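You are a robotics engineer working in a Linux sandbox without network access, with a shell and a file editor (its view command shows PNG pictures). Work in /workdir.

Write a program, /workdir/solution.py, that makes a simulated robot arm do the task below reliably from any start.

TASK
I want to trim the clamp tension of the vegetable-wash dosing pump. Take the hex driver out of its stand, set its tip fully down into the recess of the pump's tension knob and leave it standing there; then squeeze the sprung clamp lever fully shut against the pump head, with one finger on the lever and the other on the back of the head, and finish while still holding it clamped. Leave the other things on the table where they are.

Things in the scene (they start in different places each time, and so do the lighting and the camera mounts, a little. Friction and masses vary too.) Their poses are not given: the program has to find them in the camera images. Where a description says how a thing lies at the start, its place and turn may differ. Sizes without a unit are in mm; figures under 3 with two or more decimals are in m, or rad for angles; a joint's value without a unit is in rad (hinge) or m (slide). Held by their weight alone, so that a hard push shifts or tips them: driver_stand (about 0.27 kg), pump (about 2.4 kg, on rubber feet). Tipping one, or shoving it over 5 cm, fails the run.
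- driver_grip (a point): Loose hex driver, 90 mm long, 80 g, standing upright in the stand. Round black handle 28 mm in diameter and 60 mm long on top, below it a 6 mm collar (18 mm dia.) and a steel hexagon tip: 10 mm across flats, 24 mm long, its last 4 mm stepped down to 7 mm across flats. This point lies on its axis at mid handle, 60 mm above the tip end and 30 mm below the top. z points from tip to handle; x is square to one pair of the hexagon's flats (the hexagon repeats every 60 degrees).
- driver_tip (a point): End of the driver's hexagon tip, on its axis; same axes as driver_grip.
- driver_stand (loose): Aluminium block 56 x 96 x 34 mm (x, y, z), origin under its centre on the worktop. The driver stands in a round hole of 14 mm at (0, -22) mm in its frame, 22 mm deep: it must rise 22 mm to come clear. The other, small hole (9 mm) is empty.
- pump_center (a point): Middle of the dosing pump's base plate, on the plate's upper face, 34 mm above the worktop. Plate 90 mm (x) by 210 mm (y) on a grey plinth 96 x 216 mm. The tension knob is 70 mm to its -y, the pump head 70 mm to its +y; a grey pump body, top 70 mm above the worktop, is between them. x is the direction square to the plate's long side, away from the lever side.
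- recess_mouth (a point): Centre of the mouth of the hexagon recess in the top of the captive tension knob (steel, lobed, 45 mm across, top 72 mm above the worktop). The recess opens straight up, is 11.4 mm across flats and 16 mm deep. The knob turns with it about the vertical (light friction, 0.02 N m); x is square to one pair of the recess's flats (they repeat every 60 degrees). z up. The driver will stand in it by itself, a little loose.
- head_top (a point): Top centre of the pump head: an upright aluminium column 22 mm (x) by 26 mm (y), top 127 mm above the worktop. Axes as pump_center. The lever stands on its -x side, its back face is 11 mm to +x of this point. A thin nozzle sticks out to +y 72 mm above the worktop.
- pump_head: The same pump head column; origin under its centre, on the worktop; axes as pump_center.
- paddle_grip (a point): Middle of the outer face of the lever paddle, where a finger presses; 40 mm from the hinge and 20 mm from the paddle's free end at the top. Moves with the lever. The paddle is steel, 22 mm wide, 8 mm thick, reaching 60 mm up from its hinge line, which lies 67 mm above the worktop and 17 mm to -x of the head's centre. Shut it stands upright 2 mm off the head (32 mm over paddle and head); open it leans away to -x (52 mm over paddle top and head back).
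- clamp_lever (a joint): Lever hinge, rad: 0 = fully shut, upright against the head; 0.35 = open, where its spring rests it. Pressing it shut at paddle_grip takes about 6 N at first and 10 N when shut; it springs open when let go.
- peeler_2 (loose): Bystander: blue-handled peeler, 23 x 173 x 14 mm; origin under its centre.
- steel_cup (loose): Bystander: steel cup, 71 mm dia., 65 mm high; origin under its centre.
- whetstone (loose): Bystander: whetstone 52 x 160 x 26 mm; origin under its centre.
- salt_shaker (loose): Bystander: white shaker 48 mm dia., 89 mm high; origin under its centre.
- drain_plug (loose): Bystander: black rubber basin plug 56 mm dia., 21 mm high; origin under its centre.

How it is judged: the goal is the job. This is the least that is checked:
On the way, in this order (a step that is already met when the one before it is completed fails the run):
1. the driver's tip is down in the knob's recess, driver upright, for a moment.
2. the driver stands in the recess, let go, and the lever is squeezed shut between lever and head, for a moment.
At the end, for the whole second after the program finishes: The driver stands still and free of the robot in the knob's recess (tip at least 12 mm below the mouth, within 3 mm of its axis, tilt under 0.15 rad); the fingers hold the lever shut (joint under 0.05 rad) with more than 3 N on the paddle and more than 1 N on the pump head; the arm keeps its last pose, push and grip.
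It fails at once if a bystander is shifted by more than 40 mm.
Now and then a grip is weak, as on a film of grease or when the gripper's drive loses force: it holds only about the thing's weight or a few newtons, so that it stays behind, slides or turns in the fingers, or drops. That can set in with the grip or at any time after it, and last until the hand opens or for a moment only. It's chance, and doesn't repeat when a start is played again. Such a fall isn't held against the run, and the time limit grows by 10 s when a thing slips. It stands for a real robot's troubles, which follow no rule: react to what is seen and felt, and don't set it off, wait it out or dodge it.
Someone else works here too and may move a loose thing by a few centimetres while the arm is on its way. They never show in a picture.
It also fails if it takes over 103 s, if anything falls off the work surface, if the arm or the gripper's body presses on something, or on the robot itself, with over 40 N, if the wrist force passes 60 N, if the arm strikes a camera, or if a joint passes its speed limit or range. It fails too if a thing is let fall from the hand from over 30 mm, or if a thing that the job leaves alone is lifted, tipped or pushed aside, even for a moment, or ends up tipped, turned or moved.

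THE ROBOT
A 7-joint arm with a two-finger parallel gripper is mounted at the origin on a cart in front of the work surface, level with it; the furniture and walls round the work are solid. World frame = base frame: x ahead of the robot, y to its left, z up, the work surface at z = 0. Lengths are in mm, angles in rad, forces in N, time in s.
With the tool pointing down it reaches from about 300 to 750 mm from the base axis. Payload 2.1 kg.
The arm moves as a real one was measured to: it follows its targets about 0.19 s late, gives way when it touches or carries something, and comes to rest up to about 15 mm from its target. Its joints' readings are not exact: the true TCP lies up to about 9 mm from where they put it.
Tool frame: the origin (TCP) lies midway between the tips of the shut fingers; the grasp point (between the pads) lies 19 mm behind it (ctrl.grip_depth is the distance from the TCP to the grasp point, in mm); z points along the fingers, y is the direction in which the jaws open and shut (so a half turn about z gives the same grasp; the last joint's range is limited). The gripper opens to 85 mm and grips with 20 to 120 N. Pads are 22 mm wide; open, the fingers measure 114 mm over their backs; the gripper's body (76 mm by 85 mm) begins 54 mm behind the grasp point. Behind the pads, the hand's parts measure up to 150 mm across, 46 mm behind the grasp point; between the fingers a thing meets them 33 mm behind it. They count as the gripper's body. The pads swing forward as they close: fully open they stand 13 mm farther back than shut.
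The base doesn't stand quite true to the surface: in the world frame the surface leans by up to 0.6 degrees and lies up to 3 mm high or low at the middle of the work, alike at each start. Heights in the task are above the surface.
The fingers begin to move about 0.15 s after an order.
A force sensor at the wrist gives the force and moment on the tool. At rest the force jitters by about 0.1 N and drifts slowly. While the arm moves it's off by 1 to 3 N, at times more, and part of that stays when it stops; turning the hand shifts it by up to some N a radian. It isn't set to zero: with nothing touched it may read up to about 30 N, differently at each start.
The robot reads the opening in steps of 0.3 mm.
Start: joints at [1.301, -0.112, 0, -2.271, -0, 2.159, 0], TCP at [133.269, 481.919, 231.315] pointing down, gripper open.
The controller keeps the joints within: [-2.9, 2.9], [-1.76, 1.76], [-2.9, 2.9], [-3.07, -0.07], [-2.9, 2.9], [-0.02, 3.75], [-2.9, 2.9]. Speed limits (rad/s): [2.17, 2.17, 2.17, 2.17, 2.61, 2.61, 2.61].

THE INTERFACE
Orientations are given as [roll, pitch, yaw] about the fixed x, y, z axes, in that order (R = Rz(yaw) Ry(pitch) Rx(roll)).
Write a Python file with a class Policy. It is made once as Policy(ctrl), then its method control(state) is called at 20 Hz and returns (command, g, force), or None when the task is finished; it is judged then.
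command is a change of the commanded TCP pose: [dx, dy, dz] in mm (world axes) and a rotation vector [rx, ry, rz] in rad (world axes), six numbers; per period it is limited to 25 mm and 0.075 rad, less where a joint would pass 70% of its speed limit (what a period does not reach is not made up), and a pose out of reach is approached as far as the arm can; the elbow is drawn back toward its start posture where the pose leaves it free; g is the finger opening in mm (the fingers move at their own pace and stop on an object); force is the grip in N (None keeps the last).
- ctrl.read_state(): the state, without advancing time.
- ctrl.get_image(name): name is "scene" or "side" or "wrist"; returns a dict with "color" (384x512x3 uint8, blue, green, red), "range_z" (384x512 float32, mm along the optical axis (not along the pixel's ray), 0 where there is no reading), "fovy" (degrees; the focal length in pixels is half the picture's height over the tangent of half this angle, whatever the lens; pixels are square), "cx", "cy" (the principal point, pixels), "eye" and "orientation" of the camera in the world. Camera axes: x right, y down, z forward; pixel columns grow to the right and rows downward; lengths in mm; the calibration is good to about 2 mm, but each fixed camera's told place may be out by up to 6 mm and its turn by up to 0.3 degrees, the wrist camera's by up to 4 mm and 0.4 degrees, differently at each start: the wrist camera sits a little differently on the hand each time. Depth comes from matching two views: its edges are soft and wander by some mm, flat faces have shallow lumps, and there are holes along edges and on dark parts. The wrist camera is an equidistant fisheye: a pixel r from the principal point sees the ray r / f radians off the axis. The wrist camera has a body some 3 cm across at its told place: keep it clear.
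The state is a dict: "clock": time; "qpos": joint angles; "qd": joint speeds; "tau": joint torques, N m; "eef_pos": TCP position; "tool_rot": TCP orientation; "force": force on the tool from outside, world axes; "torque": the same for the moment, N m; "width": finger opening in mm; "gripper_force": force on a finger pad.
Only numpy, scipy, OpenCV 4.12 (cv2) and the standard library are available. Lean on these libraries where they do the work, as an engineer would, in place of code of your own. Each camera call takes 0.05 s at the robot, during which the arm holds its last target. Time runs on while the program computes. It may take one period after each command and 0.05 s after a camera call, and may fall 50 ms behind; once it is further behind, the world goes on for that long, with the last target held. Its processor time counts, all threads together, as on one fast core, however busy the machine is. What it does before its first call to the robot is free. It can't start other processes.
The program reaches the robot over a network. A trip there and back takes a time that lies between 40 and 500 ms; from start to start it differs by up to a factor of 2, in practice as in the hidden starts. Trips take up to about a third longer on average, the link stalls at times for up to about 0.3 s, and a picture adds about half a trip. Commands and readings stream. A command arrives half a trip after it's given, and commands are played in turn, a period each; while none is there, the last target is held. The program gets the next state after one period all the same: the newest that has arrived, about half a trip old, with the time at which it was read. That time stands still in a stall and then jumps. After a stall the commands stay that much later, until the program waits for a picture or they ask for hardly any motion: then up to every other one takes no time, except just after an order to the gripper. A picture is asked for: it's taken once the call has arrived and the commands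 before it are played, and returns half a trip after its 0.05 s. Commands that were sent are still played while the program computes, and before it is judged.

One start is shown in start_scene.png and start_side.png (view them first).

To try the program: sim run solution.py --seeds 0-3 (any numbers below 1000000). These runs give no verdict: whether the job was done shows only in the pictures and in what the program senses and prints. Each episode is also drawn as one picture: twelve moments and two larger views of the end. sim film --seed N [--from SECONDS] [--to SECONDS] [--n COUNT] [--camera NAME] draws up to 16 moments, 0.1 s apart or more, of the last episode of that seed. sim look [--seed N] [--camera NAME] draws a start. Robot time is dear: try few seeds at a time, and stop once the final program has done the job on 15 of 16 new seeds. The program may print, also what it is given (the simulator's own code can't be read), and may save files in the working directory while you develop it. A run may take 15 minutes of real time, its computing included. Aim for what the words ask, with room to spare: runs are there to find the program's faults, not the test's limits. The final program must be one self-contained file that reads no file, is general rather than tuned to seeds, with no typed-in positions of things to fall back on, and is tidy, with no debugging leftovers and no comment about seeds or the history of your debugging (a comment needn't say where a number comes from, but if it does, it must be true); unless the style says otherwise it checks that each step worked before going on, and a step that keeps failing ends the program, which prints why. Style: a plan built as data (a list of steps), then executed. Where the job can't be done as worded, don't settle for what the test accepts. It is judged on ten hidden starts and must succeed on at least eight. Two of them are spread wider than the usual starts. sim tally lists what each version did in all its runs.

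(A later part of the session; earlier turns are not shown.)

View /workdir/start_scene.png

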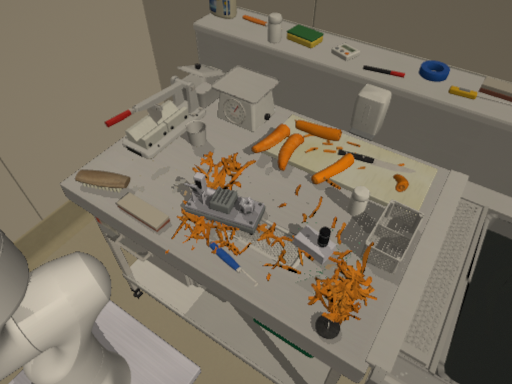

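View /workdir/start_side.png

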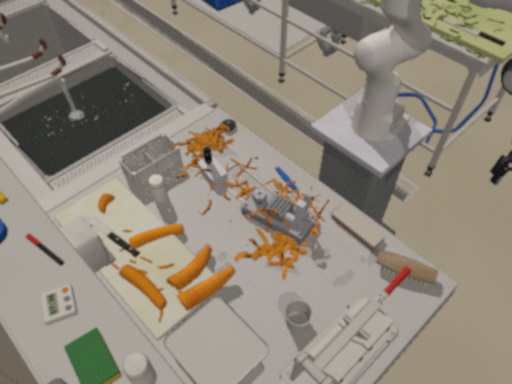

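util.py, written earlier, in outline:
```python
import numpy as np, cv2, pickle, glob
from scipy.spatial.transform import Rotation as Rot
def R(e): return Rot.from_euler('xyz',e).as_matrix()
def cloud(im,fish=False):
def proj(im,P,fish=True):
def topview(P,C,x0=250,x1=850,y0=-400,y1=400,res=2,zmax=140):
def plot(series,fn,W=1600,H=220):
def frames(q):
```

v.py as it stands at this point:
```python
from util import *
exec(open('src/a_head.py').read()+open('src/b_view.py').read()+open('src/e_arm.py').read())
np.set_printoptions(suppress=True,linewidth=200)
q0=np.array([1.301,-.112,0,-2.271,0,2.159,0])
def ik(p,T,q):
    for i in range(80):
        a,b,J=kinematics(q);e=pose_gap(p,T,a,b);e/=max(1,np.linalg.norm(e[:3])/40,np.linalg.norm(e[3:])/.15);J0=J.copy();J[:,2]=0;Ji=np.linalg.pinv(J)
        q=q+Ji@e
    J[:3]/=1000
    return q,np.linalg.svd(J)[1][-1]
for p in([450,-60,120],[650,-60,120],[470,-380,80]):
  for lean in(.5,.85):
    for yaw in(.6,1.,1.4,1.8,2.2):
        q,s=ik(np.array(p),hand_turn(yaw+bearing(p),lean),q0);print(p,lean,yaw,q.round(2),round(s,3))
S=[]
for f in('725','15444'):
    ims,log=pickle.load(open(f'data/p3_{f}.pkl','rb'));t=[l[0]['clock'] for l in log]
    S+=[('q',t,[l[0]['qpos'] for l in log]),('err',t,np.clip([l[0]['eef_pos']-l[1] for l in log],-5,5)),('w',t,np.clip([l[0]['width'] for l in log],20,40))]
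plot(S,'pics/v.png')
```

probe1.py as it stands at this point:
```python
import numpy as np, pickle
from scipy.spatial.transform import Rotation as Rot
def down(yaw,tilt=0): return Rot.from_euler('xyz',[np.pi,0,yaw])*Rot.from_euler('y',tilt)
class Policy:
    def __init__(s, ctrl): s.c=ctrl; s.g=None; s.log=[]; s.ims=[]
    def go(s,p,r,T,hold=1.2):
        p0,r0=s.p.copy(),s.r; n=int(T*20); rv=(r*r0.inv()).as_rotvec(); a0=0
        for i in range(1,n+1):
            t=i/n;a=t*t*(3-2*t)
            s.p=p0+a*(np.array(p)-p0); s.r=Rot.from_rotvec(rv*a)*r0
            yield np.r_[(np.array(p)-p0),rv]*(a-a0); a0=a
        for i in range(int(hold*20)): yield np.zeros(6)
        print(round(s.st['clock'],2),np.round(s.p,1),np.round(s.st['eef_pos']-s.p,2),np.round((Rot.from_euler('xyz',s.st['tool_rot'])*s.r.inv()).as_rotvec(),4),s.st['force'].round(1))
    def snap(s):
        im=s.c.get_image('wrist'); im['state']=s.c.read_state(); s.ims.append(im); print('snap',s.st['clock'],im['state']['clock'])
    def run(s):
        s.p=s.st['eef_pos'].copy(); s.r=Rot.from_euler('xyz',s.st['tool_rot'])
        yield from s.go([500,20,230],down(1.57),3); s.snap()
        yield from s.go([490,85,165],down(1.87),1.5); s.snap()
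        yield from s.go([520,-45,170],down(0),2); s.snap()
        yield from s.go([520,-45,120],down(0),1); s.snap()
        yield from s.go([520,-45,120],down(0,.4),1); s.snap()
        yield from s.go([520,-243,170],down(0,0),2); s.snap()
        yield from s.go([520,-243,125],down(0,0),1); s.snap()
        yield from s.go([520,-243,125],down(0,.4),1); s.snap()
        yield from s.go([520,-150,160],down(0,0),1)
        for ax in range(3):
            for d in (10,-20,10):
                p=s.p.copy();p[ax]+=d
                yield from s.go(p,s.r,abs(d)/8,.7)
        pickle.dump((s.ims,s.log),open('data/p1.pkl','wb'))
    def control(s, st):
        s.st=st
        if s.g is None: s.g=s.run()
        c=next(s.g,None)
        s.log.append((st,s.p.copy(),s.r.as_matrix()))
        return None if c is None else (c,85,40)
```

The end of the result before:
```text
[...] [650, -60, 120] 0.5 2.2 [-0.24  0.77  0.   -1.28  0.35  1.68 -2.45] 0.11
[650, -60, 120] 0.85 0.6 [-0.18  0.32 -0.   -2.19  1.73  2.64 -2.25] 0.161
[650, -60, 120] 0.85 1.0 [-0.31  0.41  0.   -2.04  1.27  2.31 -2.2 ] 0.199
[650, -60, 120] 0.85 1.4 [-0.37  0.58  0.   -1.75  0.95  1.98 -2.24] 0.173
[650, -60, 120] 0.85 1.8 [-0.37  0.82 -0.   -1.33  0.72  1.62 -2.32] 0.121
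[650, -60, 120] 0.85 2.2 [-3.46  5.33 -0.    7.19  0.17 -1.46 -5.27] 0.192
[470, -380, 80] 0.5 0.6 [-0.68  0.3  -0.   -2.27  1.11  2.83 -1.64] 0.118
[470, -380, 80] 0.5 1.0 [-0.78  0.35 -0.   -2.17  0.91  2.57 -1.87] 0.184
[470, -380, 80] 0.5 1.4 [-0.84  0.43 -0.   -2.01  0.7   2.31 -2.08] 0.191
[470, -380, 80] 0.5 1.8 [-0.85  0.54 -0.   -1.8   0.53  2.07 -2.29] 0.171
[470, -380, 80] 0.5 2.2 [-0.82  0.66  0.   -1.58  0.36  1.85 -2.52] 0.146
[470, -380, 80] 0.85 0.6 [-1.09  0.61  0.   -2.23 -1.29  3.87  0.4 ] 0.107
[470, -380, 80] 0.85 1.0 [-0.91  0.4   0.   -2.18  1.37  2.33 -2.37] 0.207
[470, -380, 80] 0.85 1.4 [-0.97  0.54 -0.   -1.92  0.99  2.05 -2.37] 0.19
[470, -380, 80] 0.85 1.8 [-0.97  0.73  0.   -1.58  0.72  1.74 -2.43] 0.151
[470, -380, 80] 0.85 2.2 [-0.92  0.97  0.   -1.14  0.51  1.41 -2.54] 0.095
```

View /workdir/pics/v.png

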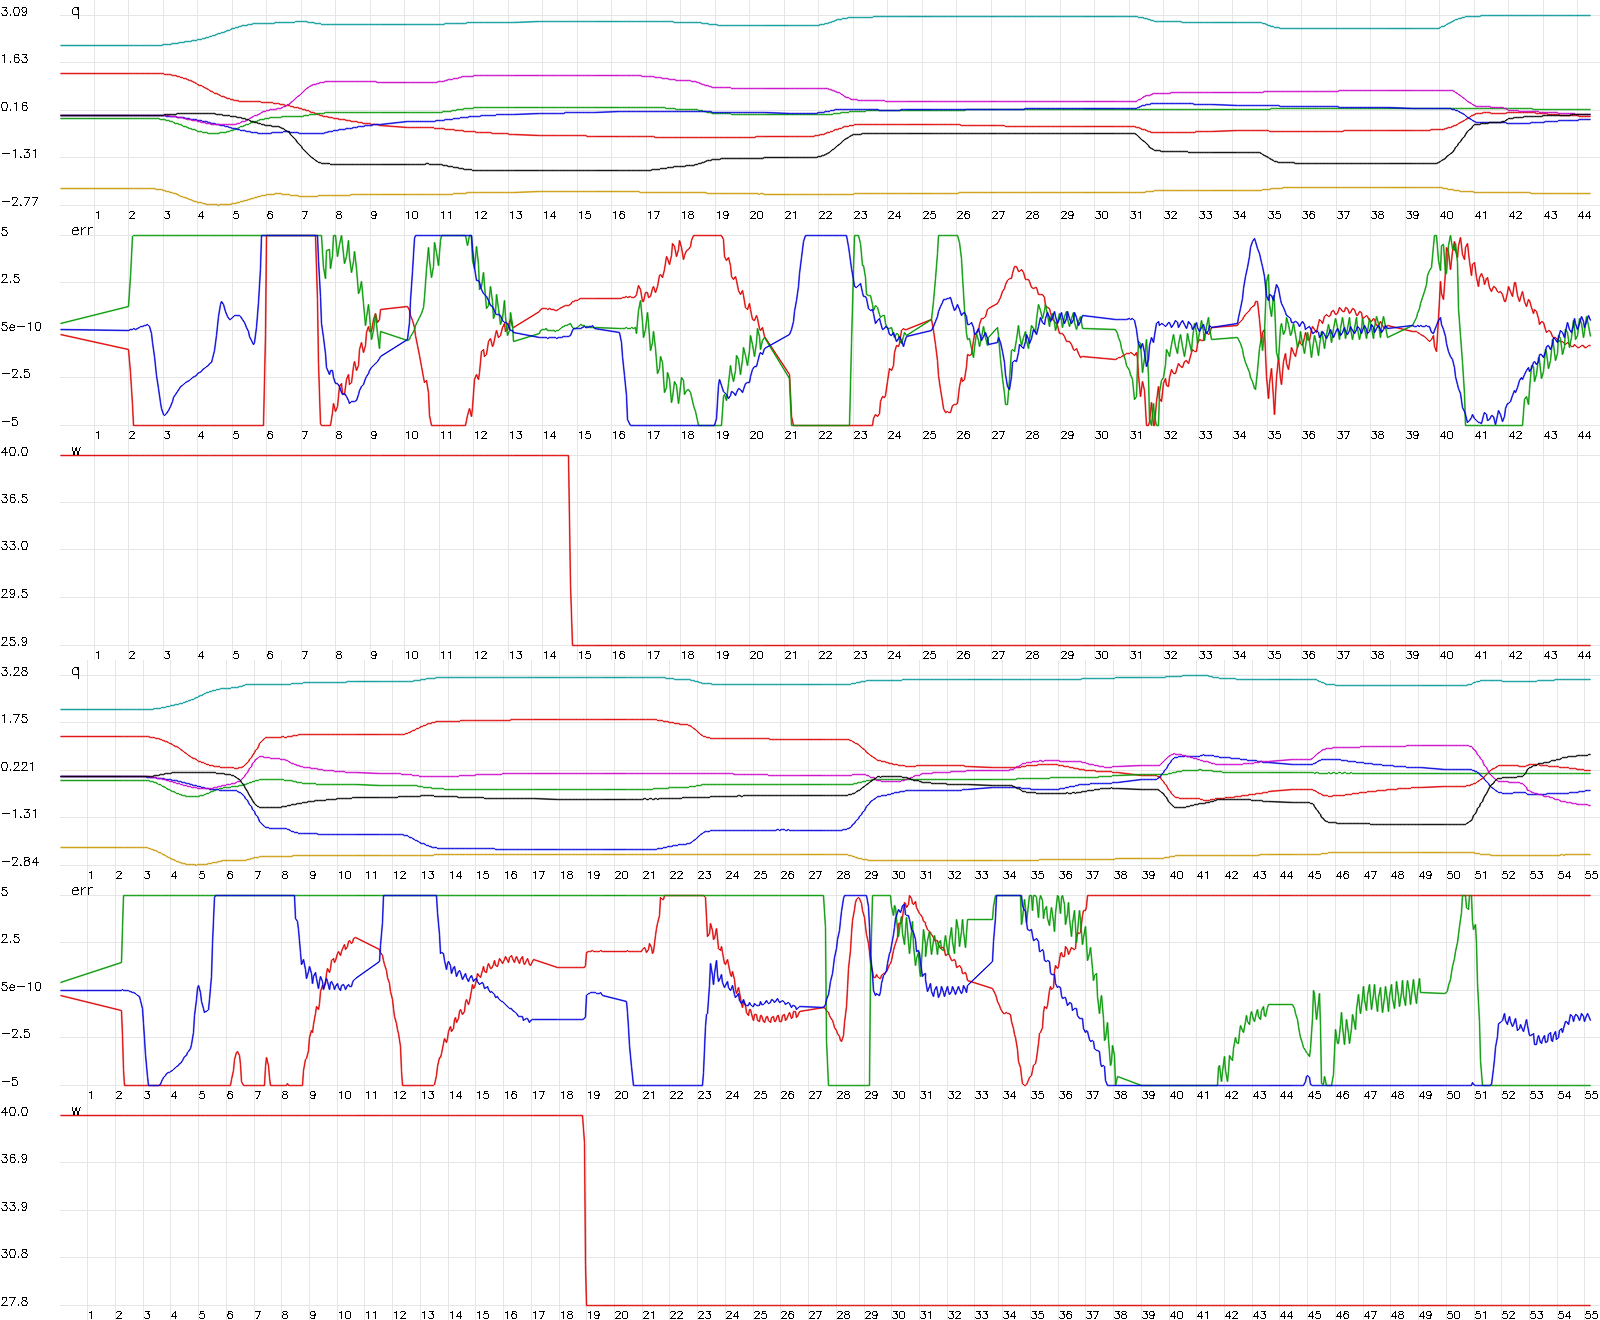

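```bash
cd /workdir; cat > v.py <<'E'
from util import *
exec(open('src/a_head.py').read()+open('src/b_view.py').read()+open('src/e_arm.py').read())
np.set_printoptions(suppress=True,linewidth=200)
S=[]
ims=pickle.load(open('data/p1.pkl','rb'))[0]
S+=[(ims[k],np.array([525,-53,80.])) for k in(0,3,4)]
for f in('725','5392'):
    ims=pickle.load(open(f'data/p3_{f}.pkl','rb'))[0];s=ims[6]['state'];c=s['eef_pos']-R(s['tool_rot'])[:,2]*19-[0,0,75]
    S+=[(ims[k],c) for k in(4,5)]
o=[]
for im,c in S:
    v=View(im,True);P=v.points[v.plain]
    for i in range(5):
        m=(abs(P[:,2]-c[2])<3)&(np.hypot(*(P-c)[:,:2].T)<28);c=np.r_[P[m,:2].mean(0),np.median(P[m,2])]
    g=np.mgrid[-140:140,-140:140]*.25;px=v.project(np.dstack([g[0],g[1],0*g[0]])+c)
    G=v.brightness(px);Z=ndimage.map_coordinates(v.points[...,2],[px[...,1],px[...,0]],order=0)-c[2]
    E=ndimage.gaussian_gradient_magnitude(G,1.5)*4
    o.append(np.vstack([cv2.cvtColor(np.vstack([G,np.clip(np.log1p(E)*70,0,255)]).astype(np.uint8),8),cv2.applyColorMap(np.clip(128+Z*32,0,255).astype(np.uint8),20)]))
cv2.imwrite('pics/v.png',np.hstack(o))
o=[]
for f in('725','15444'):
    ims=pickle.load(open(f'data/p3_{f}.pkl','rb'))[0]
    for k in(1,3): o.append(cv2.resize((255*(ims[k]['color'][150:320,235:340]/255)**.55).astype(np.uint8),None,fx=4.7,fy=4.7,interpolation=2))
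cv2.imwrite('pics/v2.png',np.hstack(o))
E
python3 v.py
```

View /workdir/pics/v.png

View /workdir/pics/v2.png

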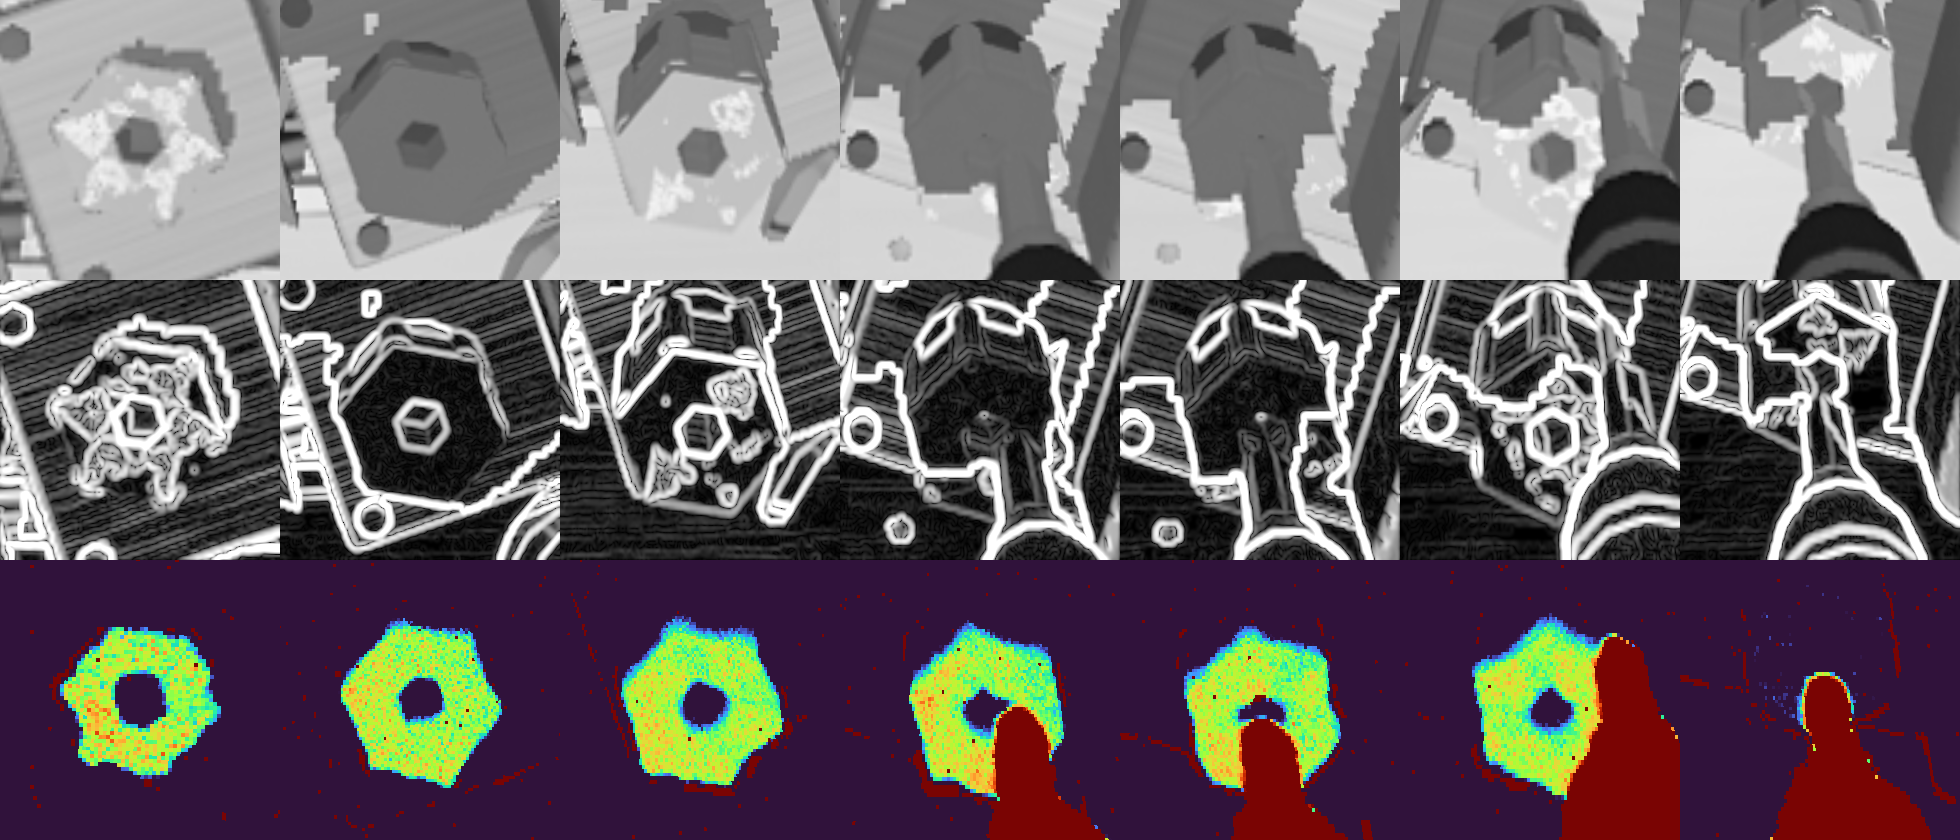

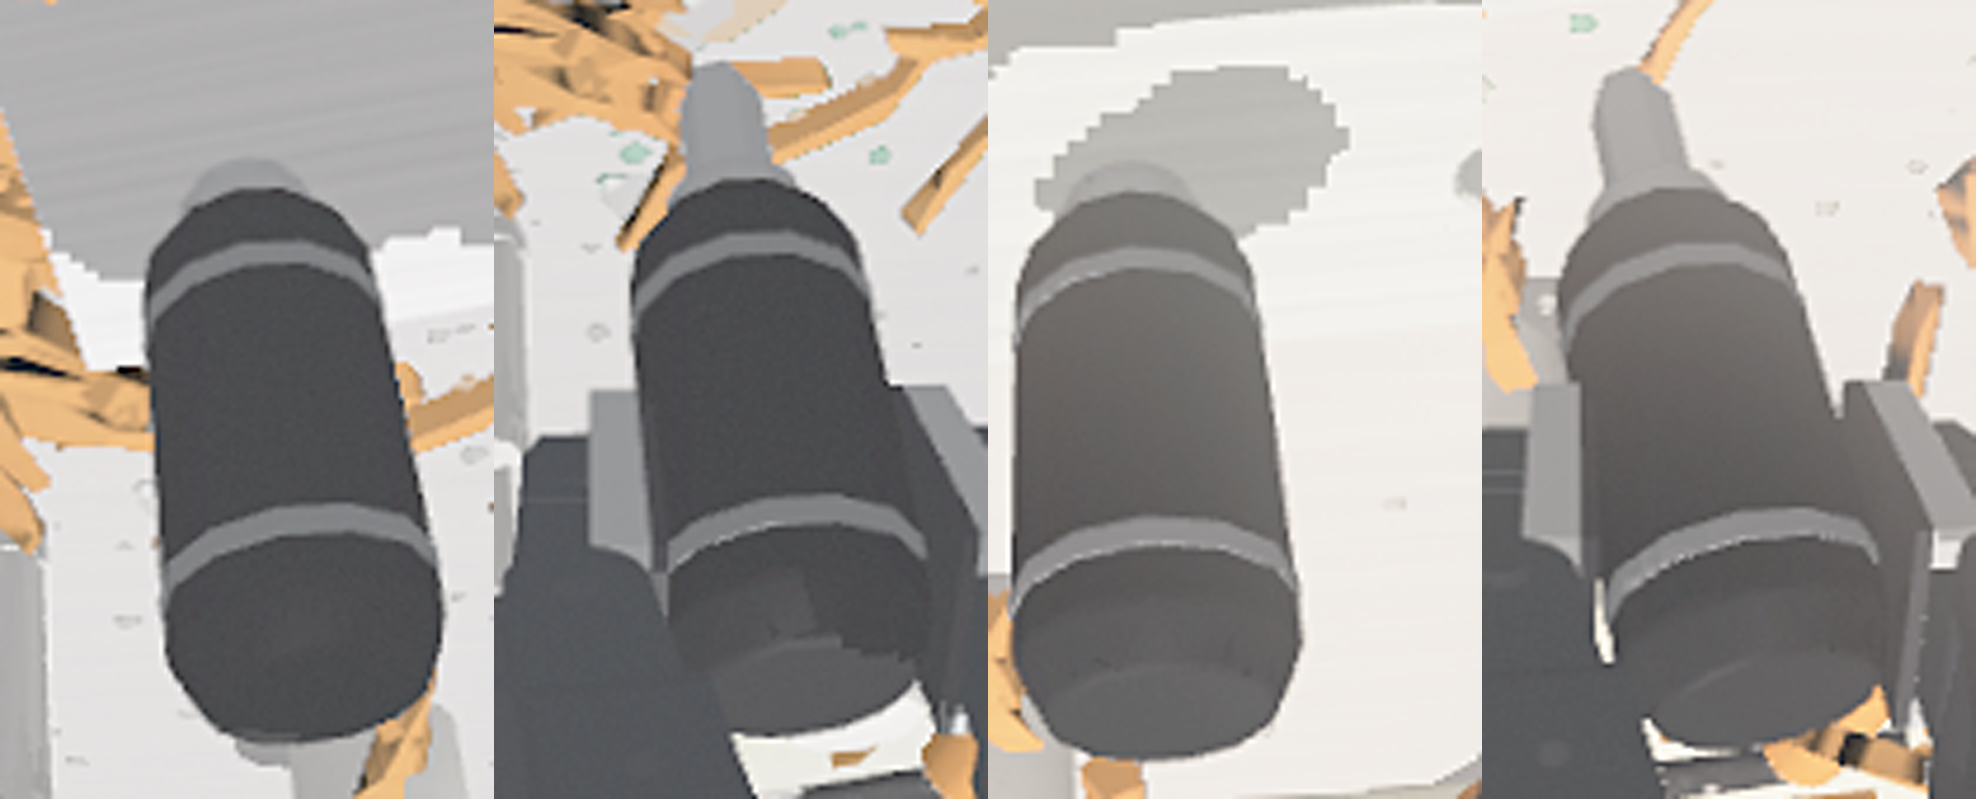

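```bash
cd /workdir; cat > v.py <<'E'
from util import *
exec(open('src/a_head.py').read()+open('src/b_view.py').read()+open('src/e_arm.py').read())
np.set_printoptions(suppress=True,linewidth=200)
o=[];S=[]
for f in('725','5392','15444'):
    ims=pickle.load(open(f'data/p3_{f}.pkl','rb'))[0];s=ims[1]['state'];c=s['eef_pos']-R(s['tool_rot'])[:,2]*19
    v=View(ims[1],True);P=v.points[v.plain];G=v.grey[v.plain]
    m=(np.hypot(*(P-c)[:,:2].T)<40)&(abs(P[:,2]-(c[2]-48))<6);zs=np.median(P[m,2])
    m=(np.hypot(*(P-c)[:,:2].T)<28)&(P[:,2]>zs+20)&(P[:,2]<zs+58)&(G<90)
    r=optimize.least_squares(lambda x:np.hypot(*(P[m,:2]-x).T)-14,c[:2],loss='cauchy',f_scale=.5);tip=np.r_[r.x,zs-22]
    e=unit((v.eye-tip)*[1,1,0]);side=np.cross(UP,e)
    ss=np.arange(20,95,.25);S.append(v.brightness(v.project(tip+14*e+ss[:,None]*UP)))
    g=np.mgrid[105:10:-.125,-20:20:.125];I=v.brightness(v.project(tip+g[0][...,None]*UP+g[1][...,None]*side));I=cv2.cvtColor((255*(I/255)**.55).astype(np.uint8),8)
    Q=P-tip;k=(abs(Q@side)<3)&(abs(Q@e)<20)
    for q in Q[k]: cv2.circle(I,(int((q@e+20)*8),int((105-q[2])*8)),1,(0,0,255))
    cv2.rectangle(I,(48,120),(272,600),(0,255,0));o.append(I)
cv2.imwrite('pics/v2.png',np.hstack(o));plot([('b',ss,np.clip(np.array(S).T,0,130))],'pics/v.png',W=2000,H=400)
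E
python3 v.py
```

View /workdir/pics/v.png

View /workdir/pics/v2.png

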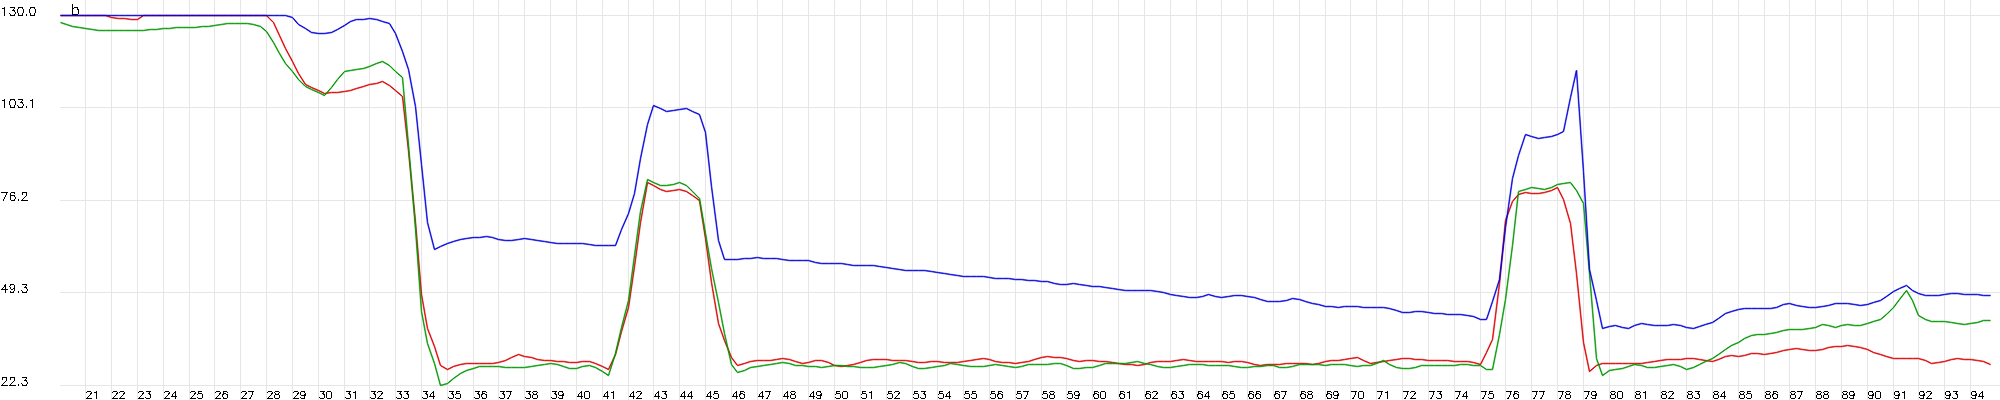

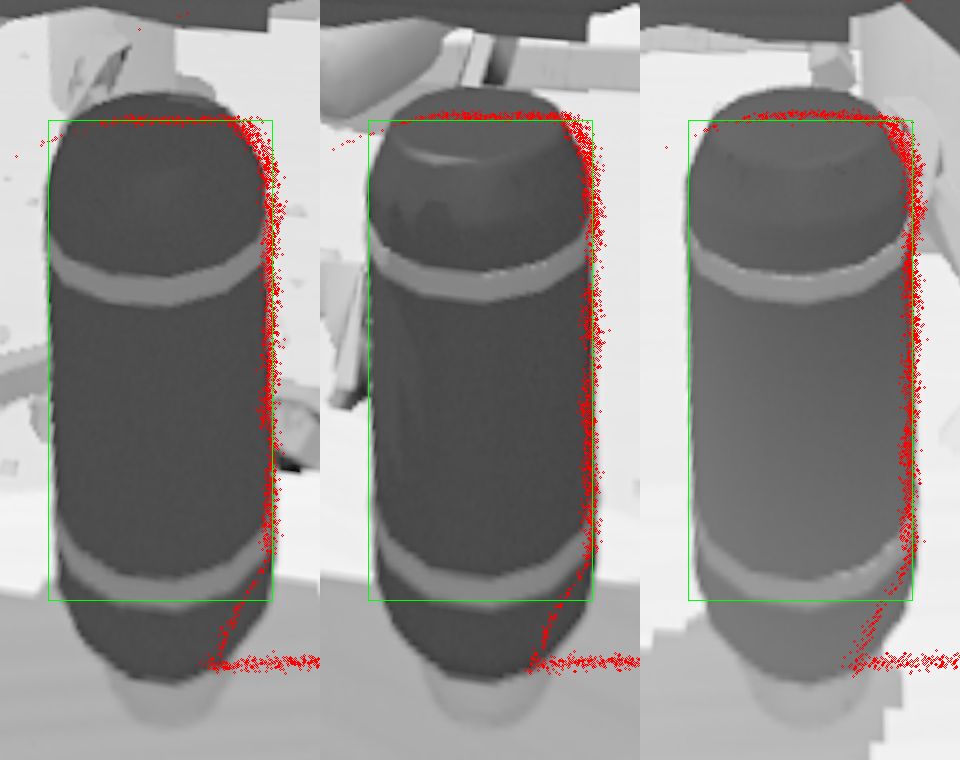

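```bash
cd /workdir; cat > src/c_driver.py <<'E'
# ---------------------------------------------------------------- measuring the driver

Driver = namedtuple("Driver", "tip axis")

# Circles that show on the handle in wrist pictures (its lower end and two grey rings):
# distance from the tip, radius, and +1 if it gets brighter toward the top.
HANDLE_CIRCLES = [(30.0, 10.9, -1), (42.0, 13.9, 1), (45.0, 13.9, -1),
                  (75.6, 14.0, 1), (78.7, 14.0, -1)]


class WristView(View):
    """A wrist picture, which also knows where the hand was and which pixels show the hand."""

    def __init__(self, image, state, mount):
        super().__init__(image, True, mount.shift)
        self.tool_turn = Rotation.from_matrix(self.axes) * mount.turn.inv()
        self.tool_pos = image["eye"] - self.tool_turn.apply(mount.pos)
        self.in_tool = (self.points - self.tool_pos) @ self.tool_turn.as_matrix()
        x, y, z = np.moveaxis(self.in_tool, 2, 0)
        fingers = (z < 4) & (np.abs(y) > state["width"] / 2 - 2)
        self.plain &= ~(box(x, y, 100, 170) & (fingers | (z < -50)))
        self.dark = self.plain & (self.grey < 0.4 * np.percentile(self.grey[::4, ::4], 85))


Mount = namedtuple("Mount", "pos turn shift")


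def measure_mount(image, state):
    """The wrist camera's seat on the hand, corrected by where it sees the open fingers."""
    to_tool = Rotation.from_euler("xyz", state["tool_rot"]).inv()
    told = Mount(to_tool.apply(image["eye"] - state["eef_pos"]),
                 to_tool * Rotation.from_euler("xyz", image["orientation"]), np.zeros(3))
    view = WristView(image, state, told)
    p = view.in_tool[view.valid]
    p = p[(np.abs(p[:, 0]) < 25) & (np.abs(p[:, 2] + 20) < 25)]
    corners = []
    for side in (1, -1):
        pad = p[np.abs(side * p[:, 1] - 48) < 18]
        require(len(pad) > 100, "the wrist camera does not see the fingers")
        corners.append([np.percentile(pad[:, 0], 15), side * np.percentile(side * pad[:, 1], 15),
                        np.percentile(pad[:, 2], 95)])
    error = np.clip(np.mean(corners, axis=0) - [-10.7, 0.0, -15.0], -5, 5)
    return told._replace(shift=-told.turn.inv().apply(error))


def along_and_off(driver, points):
    """Distances of points along the driver's axis from its tip, and off that axis."""
    along = (points - driver.tip) @ driver.axis
    return along, np.linalg.norm(points - driver.tip - along[:, None] * driver.axis, axis=1)


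def off_handle(driver, points):
    """Signed distance to the handle, taken as a cylinder with rounded rims."""
    along, off = along_and_off(driver, points)
    rounding = 5.0
    a, b = off - 13.7 + rounding, np.abs(along - 60) - 30 + rounding
    return np.hypot(np.maximum(a, 0), np.maximum(b, 0)) + np.minimum(np.maximum(a, b), 0) - rounding


def facing_frame(view, driver):
    """Rows: toward the camera, sideways, and along the driver."""
    side = unit(np.cross(driver.axis, view.eye - driver.tip))
    return np.array([np.cross(side, driver.axis), side, driver.axis])


def nudged(driver, frame, change, points):
    """Points of the driver after a shift, and a tilt about mid handle, given in its frame."""
    middle = driver.tip + 60 * driver.axis
    tilt = Rotation.from_rotvec(change[3:] @ frame[:2] / 40)
    return tilt.apply(points - middle) + middle + change[:3] @ frame


def nudged_driver(driver, frame, change):
    tip, above = nudged(driver, frame, change, np.array([driver.tip, driver.tip + driver.axis]))
    return Driver(tip, above - tip)


def find_edges(view, pixels, normals, reach):
    """The sharpest rise in brightness along each normal: its pixel and its steepness."""
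    steps = np.arange(-reach, reach + 0.01, 0.1)
    profile = view.brightness(pixels[:, None] + steps[:, None] * normals[:, None])
    slope = ndimage.gaussian_filter1d(profile, 6, order=1, mode="nearest") * 10
    return pixels + steps[slope.argmax(axis=1), None] * normals, slope.max(axis=1)


def handle_edges(view, driver):
    """Points on the handle's visible edges, with picture normals toward the brighter side."""
    front, side, axis = facing_frame(view, driver)
    angles = np.radians(np.arange(-63, 64, 7))[:, None]
    radial = np.cos(angles) * front + np.sin(angles) * side
    edges = [(along * axis + radius * r, np.cross(axis, r), sign * axis)
             for along, radius, sign in HANDLE_CIRCLES for r in radial]
    graze = min(HANDLE_RADIUS / ((view.eye - driver.tip) @ front), 0.9)
    for sign in (1, -1):
        r = graze * front + sign * np.sqrt(1 - graze ** 2) * side
        edges += [(along * axis + 13.6 * r, axis, r) for along in np.arange(47, 74, 1.5)]
    offset, tangent, brighter = np.transpose(edges, (1, 0, 2))
    points = driver.tip + offset
    pixels = view.project(points)
    normals = unit(view.project(points + 0.1 * tangent) - pixels)[:, ::-1] * [1, -1]
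    sense = np.sum(normals * (view.project(points + 0.1 * brighter) - pixels), axis=1)
    return points, normals * np.sign(sense)[:, None]


def fit_driver(view, driver):
    """Refine a guess of the driver's pose on the handle's depth and edges; None if it isn't there."""
    dark = view.points[view.dark]

    def surface(reach):
        near = dark[off_handle(driver, dark) < reach]
        return near[::len(near) // 300 + 1]

    def solve(residuals, scale):
        return optimize.least_squares(residuals, np.zeros(5), loss="cauchy", f_scale=scale,
                                      max_nfev=12, ftol=1e-3).x

    for reach, scale in ((22, 3.0), (5, 1.0)):
        near, frame = surface(reach), facing_frame(view, driver)
        if len(near) < 60:
            return None
        change = solve(lambda c: np.r_[off_handle(nudged_driver(driver, frame, c), near), 0.2 * c],
                       scale)
        driver = nudged_driver(driver, frame, change)

    points, normals = handle_edges(view, driver)
    slides = np.arange(-14, 14.1, 0.5)
    pixels = view.project(points + slides[:, None, None] * driver.axis)
    contrast = np.clip(view.brightness(pixels + 2 * normals) - view.brightness(pixels - 2 * normals),
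                       -25, 25)
    driver = driver._replace(tip=driver.tip + slides[contrast.sum(axis=1).argmax()] * driver.axis)

    for reach in (4, 2):
        near, frame = surface(3), facing_frame(view, driver)
        near = near[((near - driver.tip) @ frame[0] > 8) & (along_and_off(driver, near)[0] > 42)]
        points, normals = handle_edges(view, driver)
        found, steepness = find_edges(view, view.project(points), normals, reach)
        sharp = steepness > 4

        def edge_misses(c):
            return np.sum((view.project(nudged(driver, frame, c, points)) - found) * normals, 1)[sharp]

        change = solve(lambda c: np.r_[edge_misses(c), 0.1 * c,
                                       0.2 * off_handle(nudged_driver(driver, frame, c), near)], 0.5)
        matched = np.sum(np.abs(edge_misses(change)) < 0.8) / len(points)
        driver = nudged_driver(driver, frame, change)
    return driver if matched > 0.55 else None


def tip_outlines(view, driver, frame, angles, swell):
    """Picture outlines of the tip's two steps, as prisms with corners at the given angles."""
    corners = (np.cos(angles)[:, None] * frame[0] + np.sin(angles)[:, None] * frame[1]) * swell / 2
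    outlines = []
    for flats, start in ((PILOT_FLATS, 0), (HEX_FLATS, PILOT_END)):
        prism = [driver.tip + flats * corners + along * driver.axis for along in (start, HEX_END)]
        outlines.append(cv2.convexHull(view.project(np.vstack(prism)).astype(np.float32)))
    return outlines


def outside_by(outlines, pixels):
    return np.array([-max(cv2.pointPolygonTest(outline, (u, v), True) for outline in outlines)
                     for u, v in pixels])


def fit_tip(view, driver):
    """From the steel tip's outline: the driver, and a direction square to a pair of its flats.

    None when too little of the outline stands out from what lies behind it.
    """
    frame = facing_frame(view, driver)
    rounded = tip_outlines(view, driver, frame, np.radians(np.arange(0, 360, 15)), 1.07)
    start, end = view.project(driver.tip + np.outer([15, 5], driver.axis))
    down = unit(end - start)
    across = down[::-1] * [1, -1]
    spine = np.linspace(start, end, 10, endpoint=False)
    fan = np.radians(np.r_[[-90] * 10, np.linspace(-90, 90, 31), [90] * 10])[:, None]
    normals = np.cos(fan) * down + np.sin(fan) * across
    pixels = np.vstack([spine, [end] * 31, spine]) + 7 * normals
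    for _ in range(3):
        pixels -= outside_by(rounded, pixels)[:, None] * normals
    found, steepness = find_edges(view, pixels, normals, 3.0)
    sharp = steepness > 2.5
    found, normals = found[sharp], normals[sharp]
    if sharp.mean() < 0.7:
        return None

    fits = []
    for spin in np.radians(np.arange(0, 60, 2)):
        outlines = tip_outlines(view, driver, frame, spin + np.radians(np.arange(30, 360, 60)),
                                2 / np.sqrt(3))
        fit = optimize.least_squares(lambda shift: outside_by(outlines, found - shift), np.zeros(2),
                                     jac=lambda _: -normals, loss="cauchy", f_scale=0.3, max_nfev=5)
        fits.append((fit.cost, spin, fit.x, fit.fun))
    _, spin, shift, misses = min(fits, key=lambda fit: fit[0])
    if np.sum(np.abs(misses) < 0.45) < 0.72 * len(pixels):
        return None
    tip = driver.tip + view.axes[:, :2] @ shift * np.linalg.norm(driver.tip - view.eye) / view.focal
    return (Driver(tip, unit(driver.tip + 60 * driver.axis - tip)),
            np.cos(spin) * frame[0] + np.sin(spin) * frame[1])


def search_driver(view):
    """Look for the driver, however it lies, among the dark patches of a picture."""
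    patches = cv2.morphologyEx(view.dark.astype(np.uint8), cv2.MORPH_CLOSE, np.ones((5, 5)))
    labels, count = ndimage.label(cv2.morphologyEx(patches, cv2.MORPH_OPEN, np.ones((7, 7))))
    solid = view.points[view.plain]

    def tip_support(driver):
        along, off = along_and_off(driver, solid)
        return np.sum((along > 2) & (along < HEX_END) & (off < 8))

    for label in range(1, count + 1):
        p = view.points[(labels == label) & view.dark]
        if len(p) < 150:
            continue
        middle = np.median(p, axis=0)
        spreads, directions = np.linalg.eigh(np.cov(p.T))
        if not (10 < np.sqrt(spreads[2]) < 26 and -10 < middle[2] < 260):
            continue
        middle += 10 * unit(middle - view.eye)
        fits = [fit_driver(view, Driver(middle - 60 * axis, axis))
                for axis in (UP, directions[:, 2], -directions[:, 2])]
        fits = [fit for fit in fits if fit and fit.axis[2] > -0.7]
        if fits:
            return max(fits, key=tip_support)
    return None


E
cat > src/d_pump.py <<'E'
# ---------------------------------------------------------------- measuring the pump

def flat_top(view, guess, radius):
    """Middle of the level face that lies near the guess."""
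    p = view.points[view.plain & ~view.dark]
    p = p[(np.linalg.norm(p[:, :2] - guess[:2], axis=1) < radius + 15)
          & (np.abs(p[:, 2] - guess[2]) < 12)]
    middle = guess
    for band in (8, 4, 2.5, 2.5, 2.5):
        face = p[(np.linalg.norm(p[:, :2] - middle[:2], axis=1) < radius)
                 & (np.abs(p[:, 2] - middle[2]) < band)]
        require(len(face) > 80, "a top face of the pump is not where it was expected")
        middle = np.r_[face[:, :2].mean(axis=0), np.median(face[:, 2])]
    return middle


def fit_knob(view, guess):
    """Centre of the recess's mouth, and the bearing square to a pair of its flats.

    The knob's top is a hexagon turned like the recess. Both are matched in the picture laid
    flat on that top: first on depth, which shadows do not spoil, then on edges, which are finer.
    """
    middle = flat_top(view, guess, 27)
    cell, outer, inner = 0.25, 19.3, RECESS_FLATS / 2
    gx, gy = np.mgrid[-128:129, -128:129] * cell
    pixels = view.project(middle + np.dstack([gx, gy, 0 * gx]))
    rise = ndimage.map_coordinates(np.where(view.valid, view.points[..., 2] - middle[2], 99),
                                   [pixels[..., 1], pixels[..., 0]], order=0, cval=99)
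    unhidden = cv2.medianBlur((rise < 3).astype(np.uint8), 7)
    on_top = (np.where(rise > -2.5, 1, -1) * (rise < 3)).astype(np.float32)
    flat = view.brightness(pixels)
    dx, dy = (ndimage.gaussian_filter(flat, 1.2, order=order) / cell for order in ((1, 0), (0, 1)))
    steep = np.hypot(dx, dy)
    weight = unhidden / (ndimage.maximum_filter(steep, 7) + 1.5) ** 2
    edge_cos, edge_sin = (np.float32(e * weight) for e in (dx * dx - dy * dy, 2 * dx * dy))

    margin = 24
    x, y = gx[margin:-margin, margin:-margin], gy[margin:-margin, margin:-margin]

    def correlate(image, template):
        return cv2.matchTemplate(image, np.float32(template), cv2.TM_CCORR)

    def best_place(spin):
        normal = spin + np.round((np.arctan2(y, x) - spin) / (np.pi / 3)) * np.pi / 3
        apothem = x * np.cos(normal) + y * np.sin(normal)
        face = (np.sign(outer - apothem) * (np.abs(apothem - outer) < 3)
                + np.sign(apothem - inner) * (np.abs(apothem - inner) < 3) * 2)
        lines = np.exp(-((apothem - outer) / 0.4) ** 2) + 5 * np.exp(-((apothem - inner) / 0.4) ** 2)
        shape = correlate(on_top, face / np.abs(face).sum())
        score = shape + (correlate(edge_cos, lines * np.cos(2 * normal))
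                         + correlate(edge_sin, lines * np.sin(2 * normal))) / lines.sum()
        at = np.unravel_index(score.argmax(), score.shape)
        return score[at], shape[at], spin, at

    spin = max(map(best_place, np.radians(np.arange(0, 60, 6))))[2]
    _, shape, spin, at = max(map(best_place, spin + np.radians(np.arange(-4, 4.1, 2))))
    require(shape > 0.4, f"the knob's top does not show clearly (match {shape:.2f})")
    return middle + np.r_[(np.array(at) - margin) * cell, 0], spin


E
cat > v.py <<'E'
from util import *
import time
exec(''.join(open(f).read() for f in sorted(glob.glob('src/[a-e]_*.py'))))
np.set_printoptions(suppress=True,linewidth=200)
o=[];ko=[]
def drawk(v,m,sp):
    g=np.mgrid[-140:140,-140:140]*.2;I=cv2.cvtColor(v.brightness(v.project(np.dstack([g[0],g[1],0*g[0]])+m)).astype(np.uint8),8)
    for r in(5.7,19.3):
        a=sp+np.radians(np.arange(30,390,60));cv2.polylines(I,[np.round((140+np.c_[np.sin(a),np.cos(a)]*r*1.1547*5)*16).astype(np.int32)],True,(0,0,255),1,16,4)
    return I
for f in('725','5392','15444'):
    d=pickle.load(open(f'data/p0_{f}.pkl','rb'));M=measure_mount(d['wrist'],d['state']);print(M.shift)
    ims=pickle.load(open(f'data/p3_{f}.pkl','rb'))[0];row=[]
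    for k in range(1,9):
        v=WristView(ims[k],ims[k]['state'],M);t=time.process_time()
        dr=fit_driver(v,Driver(v.tool_pos+v.tool_turn.apply([0,0,-19])-70*UP,UP));t1=time.process_time()
        if not dr: print('none');continue
        ti=v.tool_turn.inv();print(k,ti.apply(dr.tip-v.tool_pos).round(2),ti.apply(dr.axis).round(3),end=' ')
        r=fit_tip(v,dr) if k>2 else None
        if r: print('tip',ti.apply(r[0].tip-v.tool_pos).round(2),round(np.degrees(np.arcsin(ti.apply(r[1])[1])),1),end=' ')
        t2=time.process_time()
        if k>3 and (f!='15444' or k<6):
            pl=worktop_plane(v);g=dr.tip.copy();g[2]=pl@np.r_[g[:2],1]+72
            if f=='15444':g[:2]=[525,-53]
            try:m,sp=fit_knob(v,g);print('knob',m.round(2),round(np.degrees(sp)),end=' ');ko.append(drawk(v,m,sp))
            except StepFailed as e:print(e)
        print(np.round([t1-t,t2-t1,time.process_time()-t2],2))
        if k in(3,):
            I=cv2.resize(ims[k]['color'][150:300,240:340],None,fx=6,fy=6,interpolation=2);T=lambda p:np.round((p-[240,150]+.5)*6-.5).astype(np.int32)
            for p in T(v.project(handle_edges(v,dr)[0])):cv2.circle(I,p,1,(0,0,255),-1)
            if r:
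                fr=facing_frame(v,r[0]);sp=np.arctan2(r[1]@fr[1],r[1]@fr[0])
                cv2.polylines(I,[T(x) for x in tip_outlines(v,r[0],fr,sp+np.radians(np.arange(30,360,60)),1.1547)],True,(0,200,0))
            o.append(I)
cv2.imwrite('pics/v2.png',np.hstack(o));ko+=[ko[0]*0]*12;cv2.imwrite('pics/v.png',np.vstack([np.hstack(ko[:6]),np.hstack(ko[6:12])]))
E
python3 v.py
```

View /workdir/pics/v.png

View /workdir/pics/v2.png

```text
[-1.0280613  -2.06077567  0.63359199]
1 [-32.64   0.91  44.6 ] [ 0.471 -0.026 -0.882] [0.03 0.   0.  ]
2 [-34.04   1.91  44.48] [ 0.477 -0.031 -0.878] [0.03 0.   0.  ]
3 [-34.03   1.95  44.52] [ 0.478 -0.031 -0.878] [0.03 0.04 0.  ]
4 [-34.02   2.01  44.61] [ 0.478 -0.032 -0.878] knob [ 604.27 -110.3    82.38] 40 [0.03 0.   0.17]
5 [-33.98   1.97  44.48] [ 0.476 -0.031 -0.879] knob [ 604.64 -110.65   82.21] 42 [0.03 0.   0.17]
6 [-34.03   2.03  44.55] [ 0.478 -0.033 -0.878] knob [ 604.31 -112.24   81.77] 42 [0.03 0.   0.17]
7 [-34.06   1.91  44.53] [ 0.478 -0.031 -0.878] knob [ 604.37 -112.47   81.33] 42 [0.03 0.   0.17]
8 [-34.05   1.89  44.59] [ 0.478 -0.03  -0.878] knob [ 603.45 -108.81   82.05] 42 [0.03 0.   0.16]
[-0.45980039 -3.65363797  0.38563597]
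1 [-33.57   2.06  44.24] [ 0.48  -0.019 -0.877] [0.03 0.   0.  ]
2 [-35.18  -0.26  45.9 ] [ 0.488  0.003 -0.873] [0.03 0.   0.  ]
3 [-35.16  -0.19  45.97] [ 0.488  0.001 -0.873] tip [-34.98  -0.46  45.92] 34.8 [0.03 0.04 0.  ]
4 [-35.15  -0.06  45.97] [ 0.488 -0.    -0.873] knob [597.54 -45.92  78.27] 32 [0.03 0.03 0.16]
5 [-35.18  -0.1   45.95] [ 0.489  0.001 -0.873] tip [-34.93  -0.4   45.88] 34.8 knob [597.07 -46.94  77.81] 32 [0.03 0.04 0.17]
6 [-35.12  -0.21  45.98] [ 0.488  0.002 -0.873] knob [596.66 -47.68  77.67] 30 [0.03 0.04 0.16]
7 [-35.06  -0.25  45.97] [ 0.487  0.002 -0.874] tip [-34.94  -0.49  45.94] 34.8 knob [595.76 -48.48  77.21] 32 [0.03 0.04 0.16]
8 [-35.17  -0.14  45.91] [ 0.488  0.001 -0.873] knob [596.83 -46.24  77.65] 32 [0.03 0.04 0.16]
[ 2.80505325 -1.74398215 -1.01777054]
1 [-32.98  10.2   41.13] [ 0.476 -0.023 -0.879] [0.03 0.   0.  ]
2 [-33.66   8.61  41.99] [ 0.49  -0.127 -0.863] [0.03 0.   0.  ]
3 [-33.9    8.49  41.97] [ 0.493 -0.126 -0.861] tip [-33.42   8.69  41.84] 25.3 [0.03 0.04 0.  ]
4 [-33.74   8.64  41.93] [ 0.491 -0.127 -0.862] tip [-33.32   8.75  41.81] 25.3 knob [522.95 -49.64  80.46] 50 [0.03 0.04 0.16]
5 [-33.65   8.68  42.  ] [ 0.49  -0.128 -0.862] tip [-33.36   8.75  41.92] 23.4 knob [522.35 -49.92  80.26] 52 [0.03 0.04 0.16]
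6 [-33.68   8.59  42.  ] [ 0.49  -0.127 -0.862] tip [-33.37   8.73  41.91] 27.3 [0.03 0.04 0.  ]
7 [-33.78   8.42  41.98] [ 0.492 -0.125 -0.862] tip [-33.38   8.63  41.87] 23.3 [0.03 0.04 0.  ]
8 [-33.66   8.61  41.99] [ 0.49  -0.127 -0.863] tip [-33.27   8.7   41.88] 23.3 [0.03 0.04 0.  ]
```

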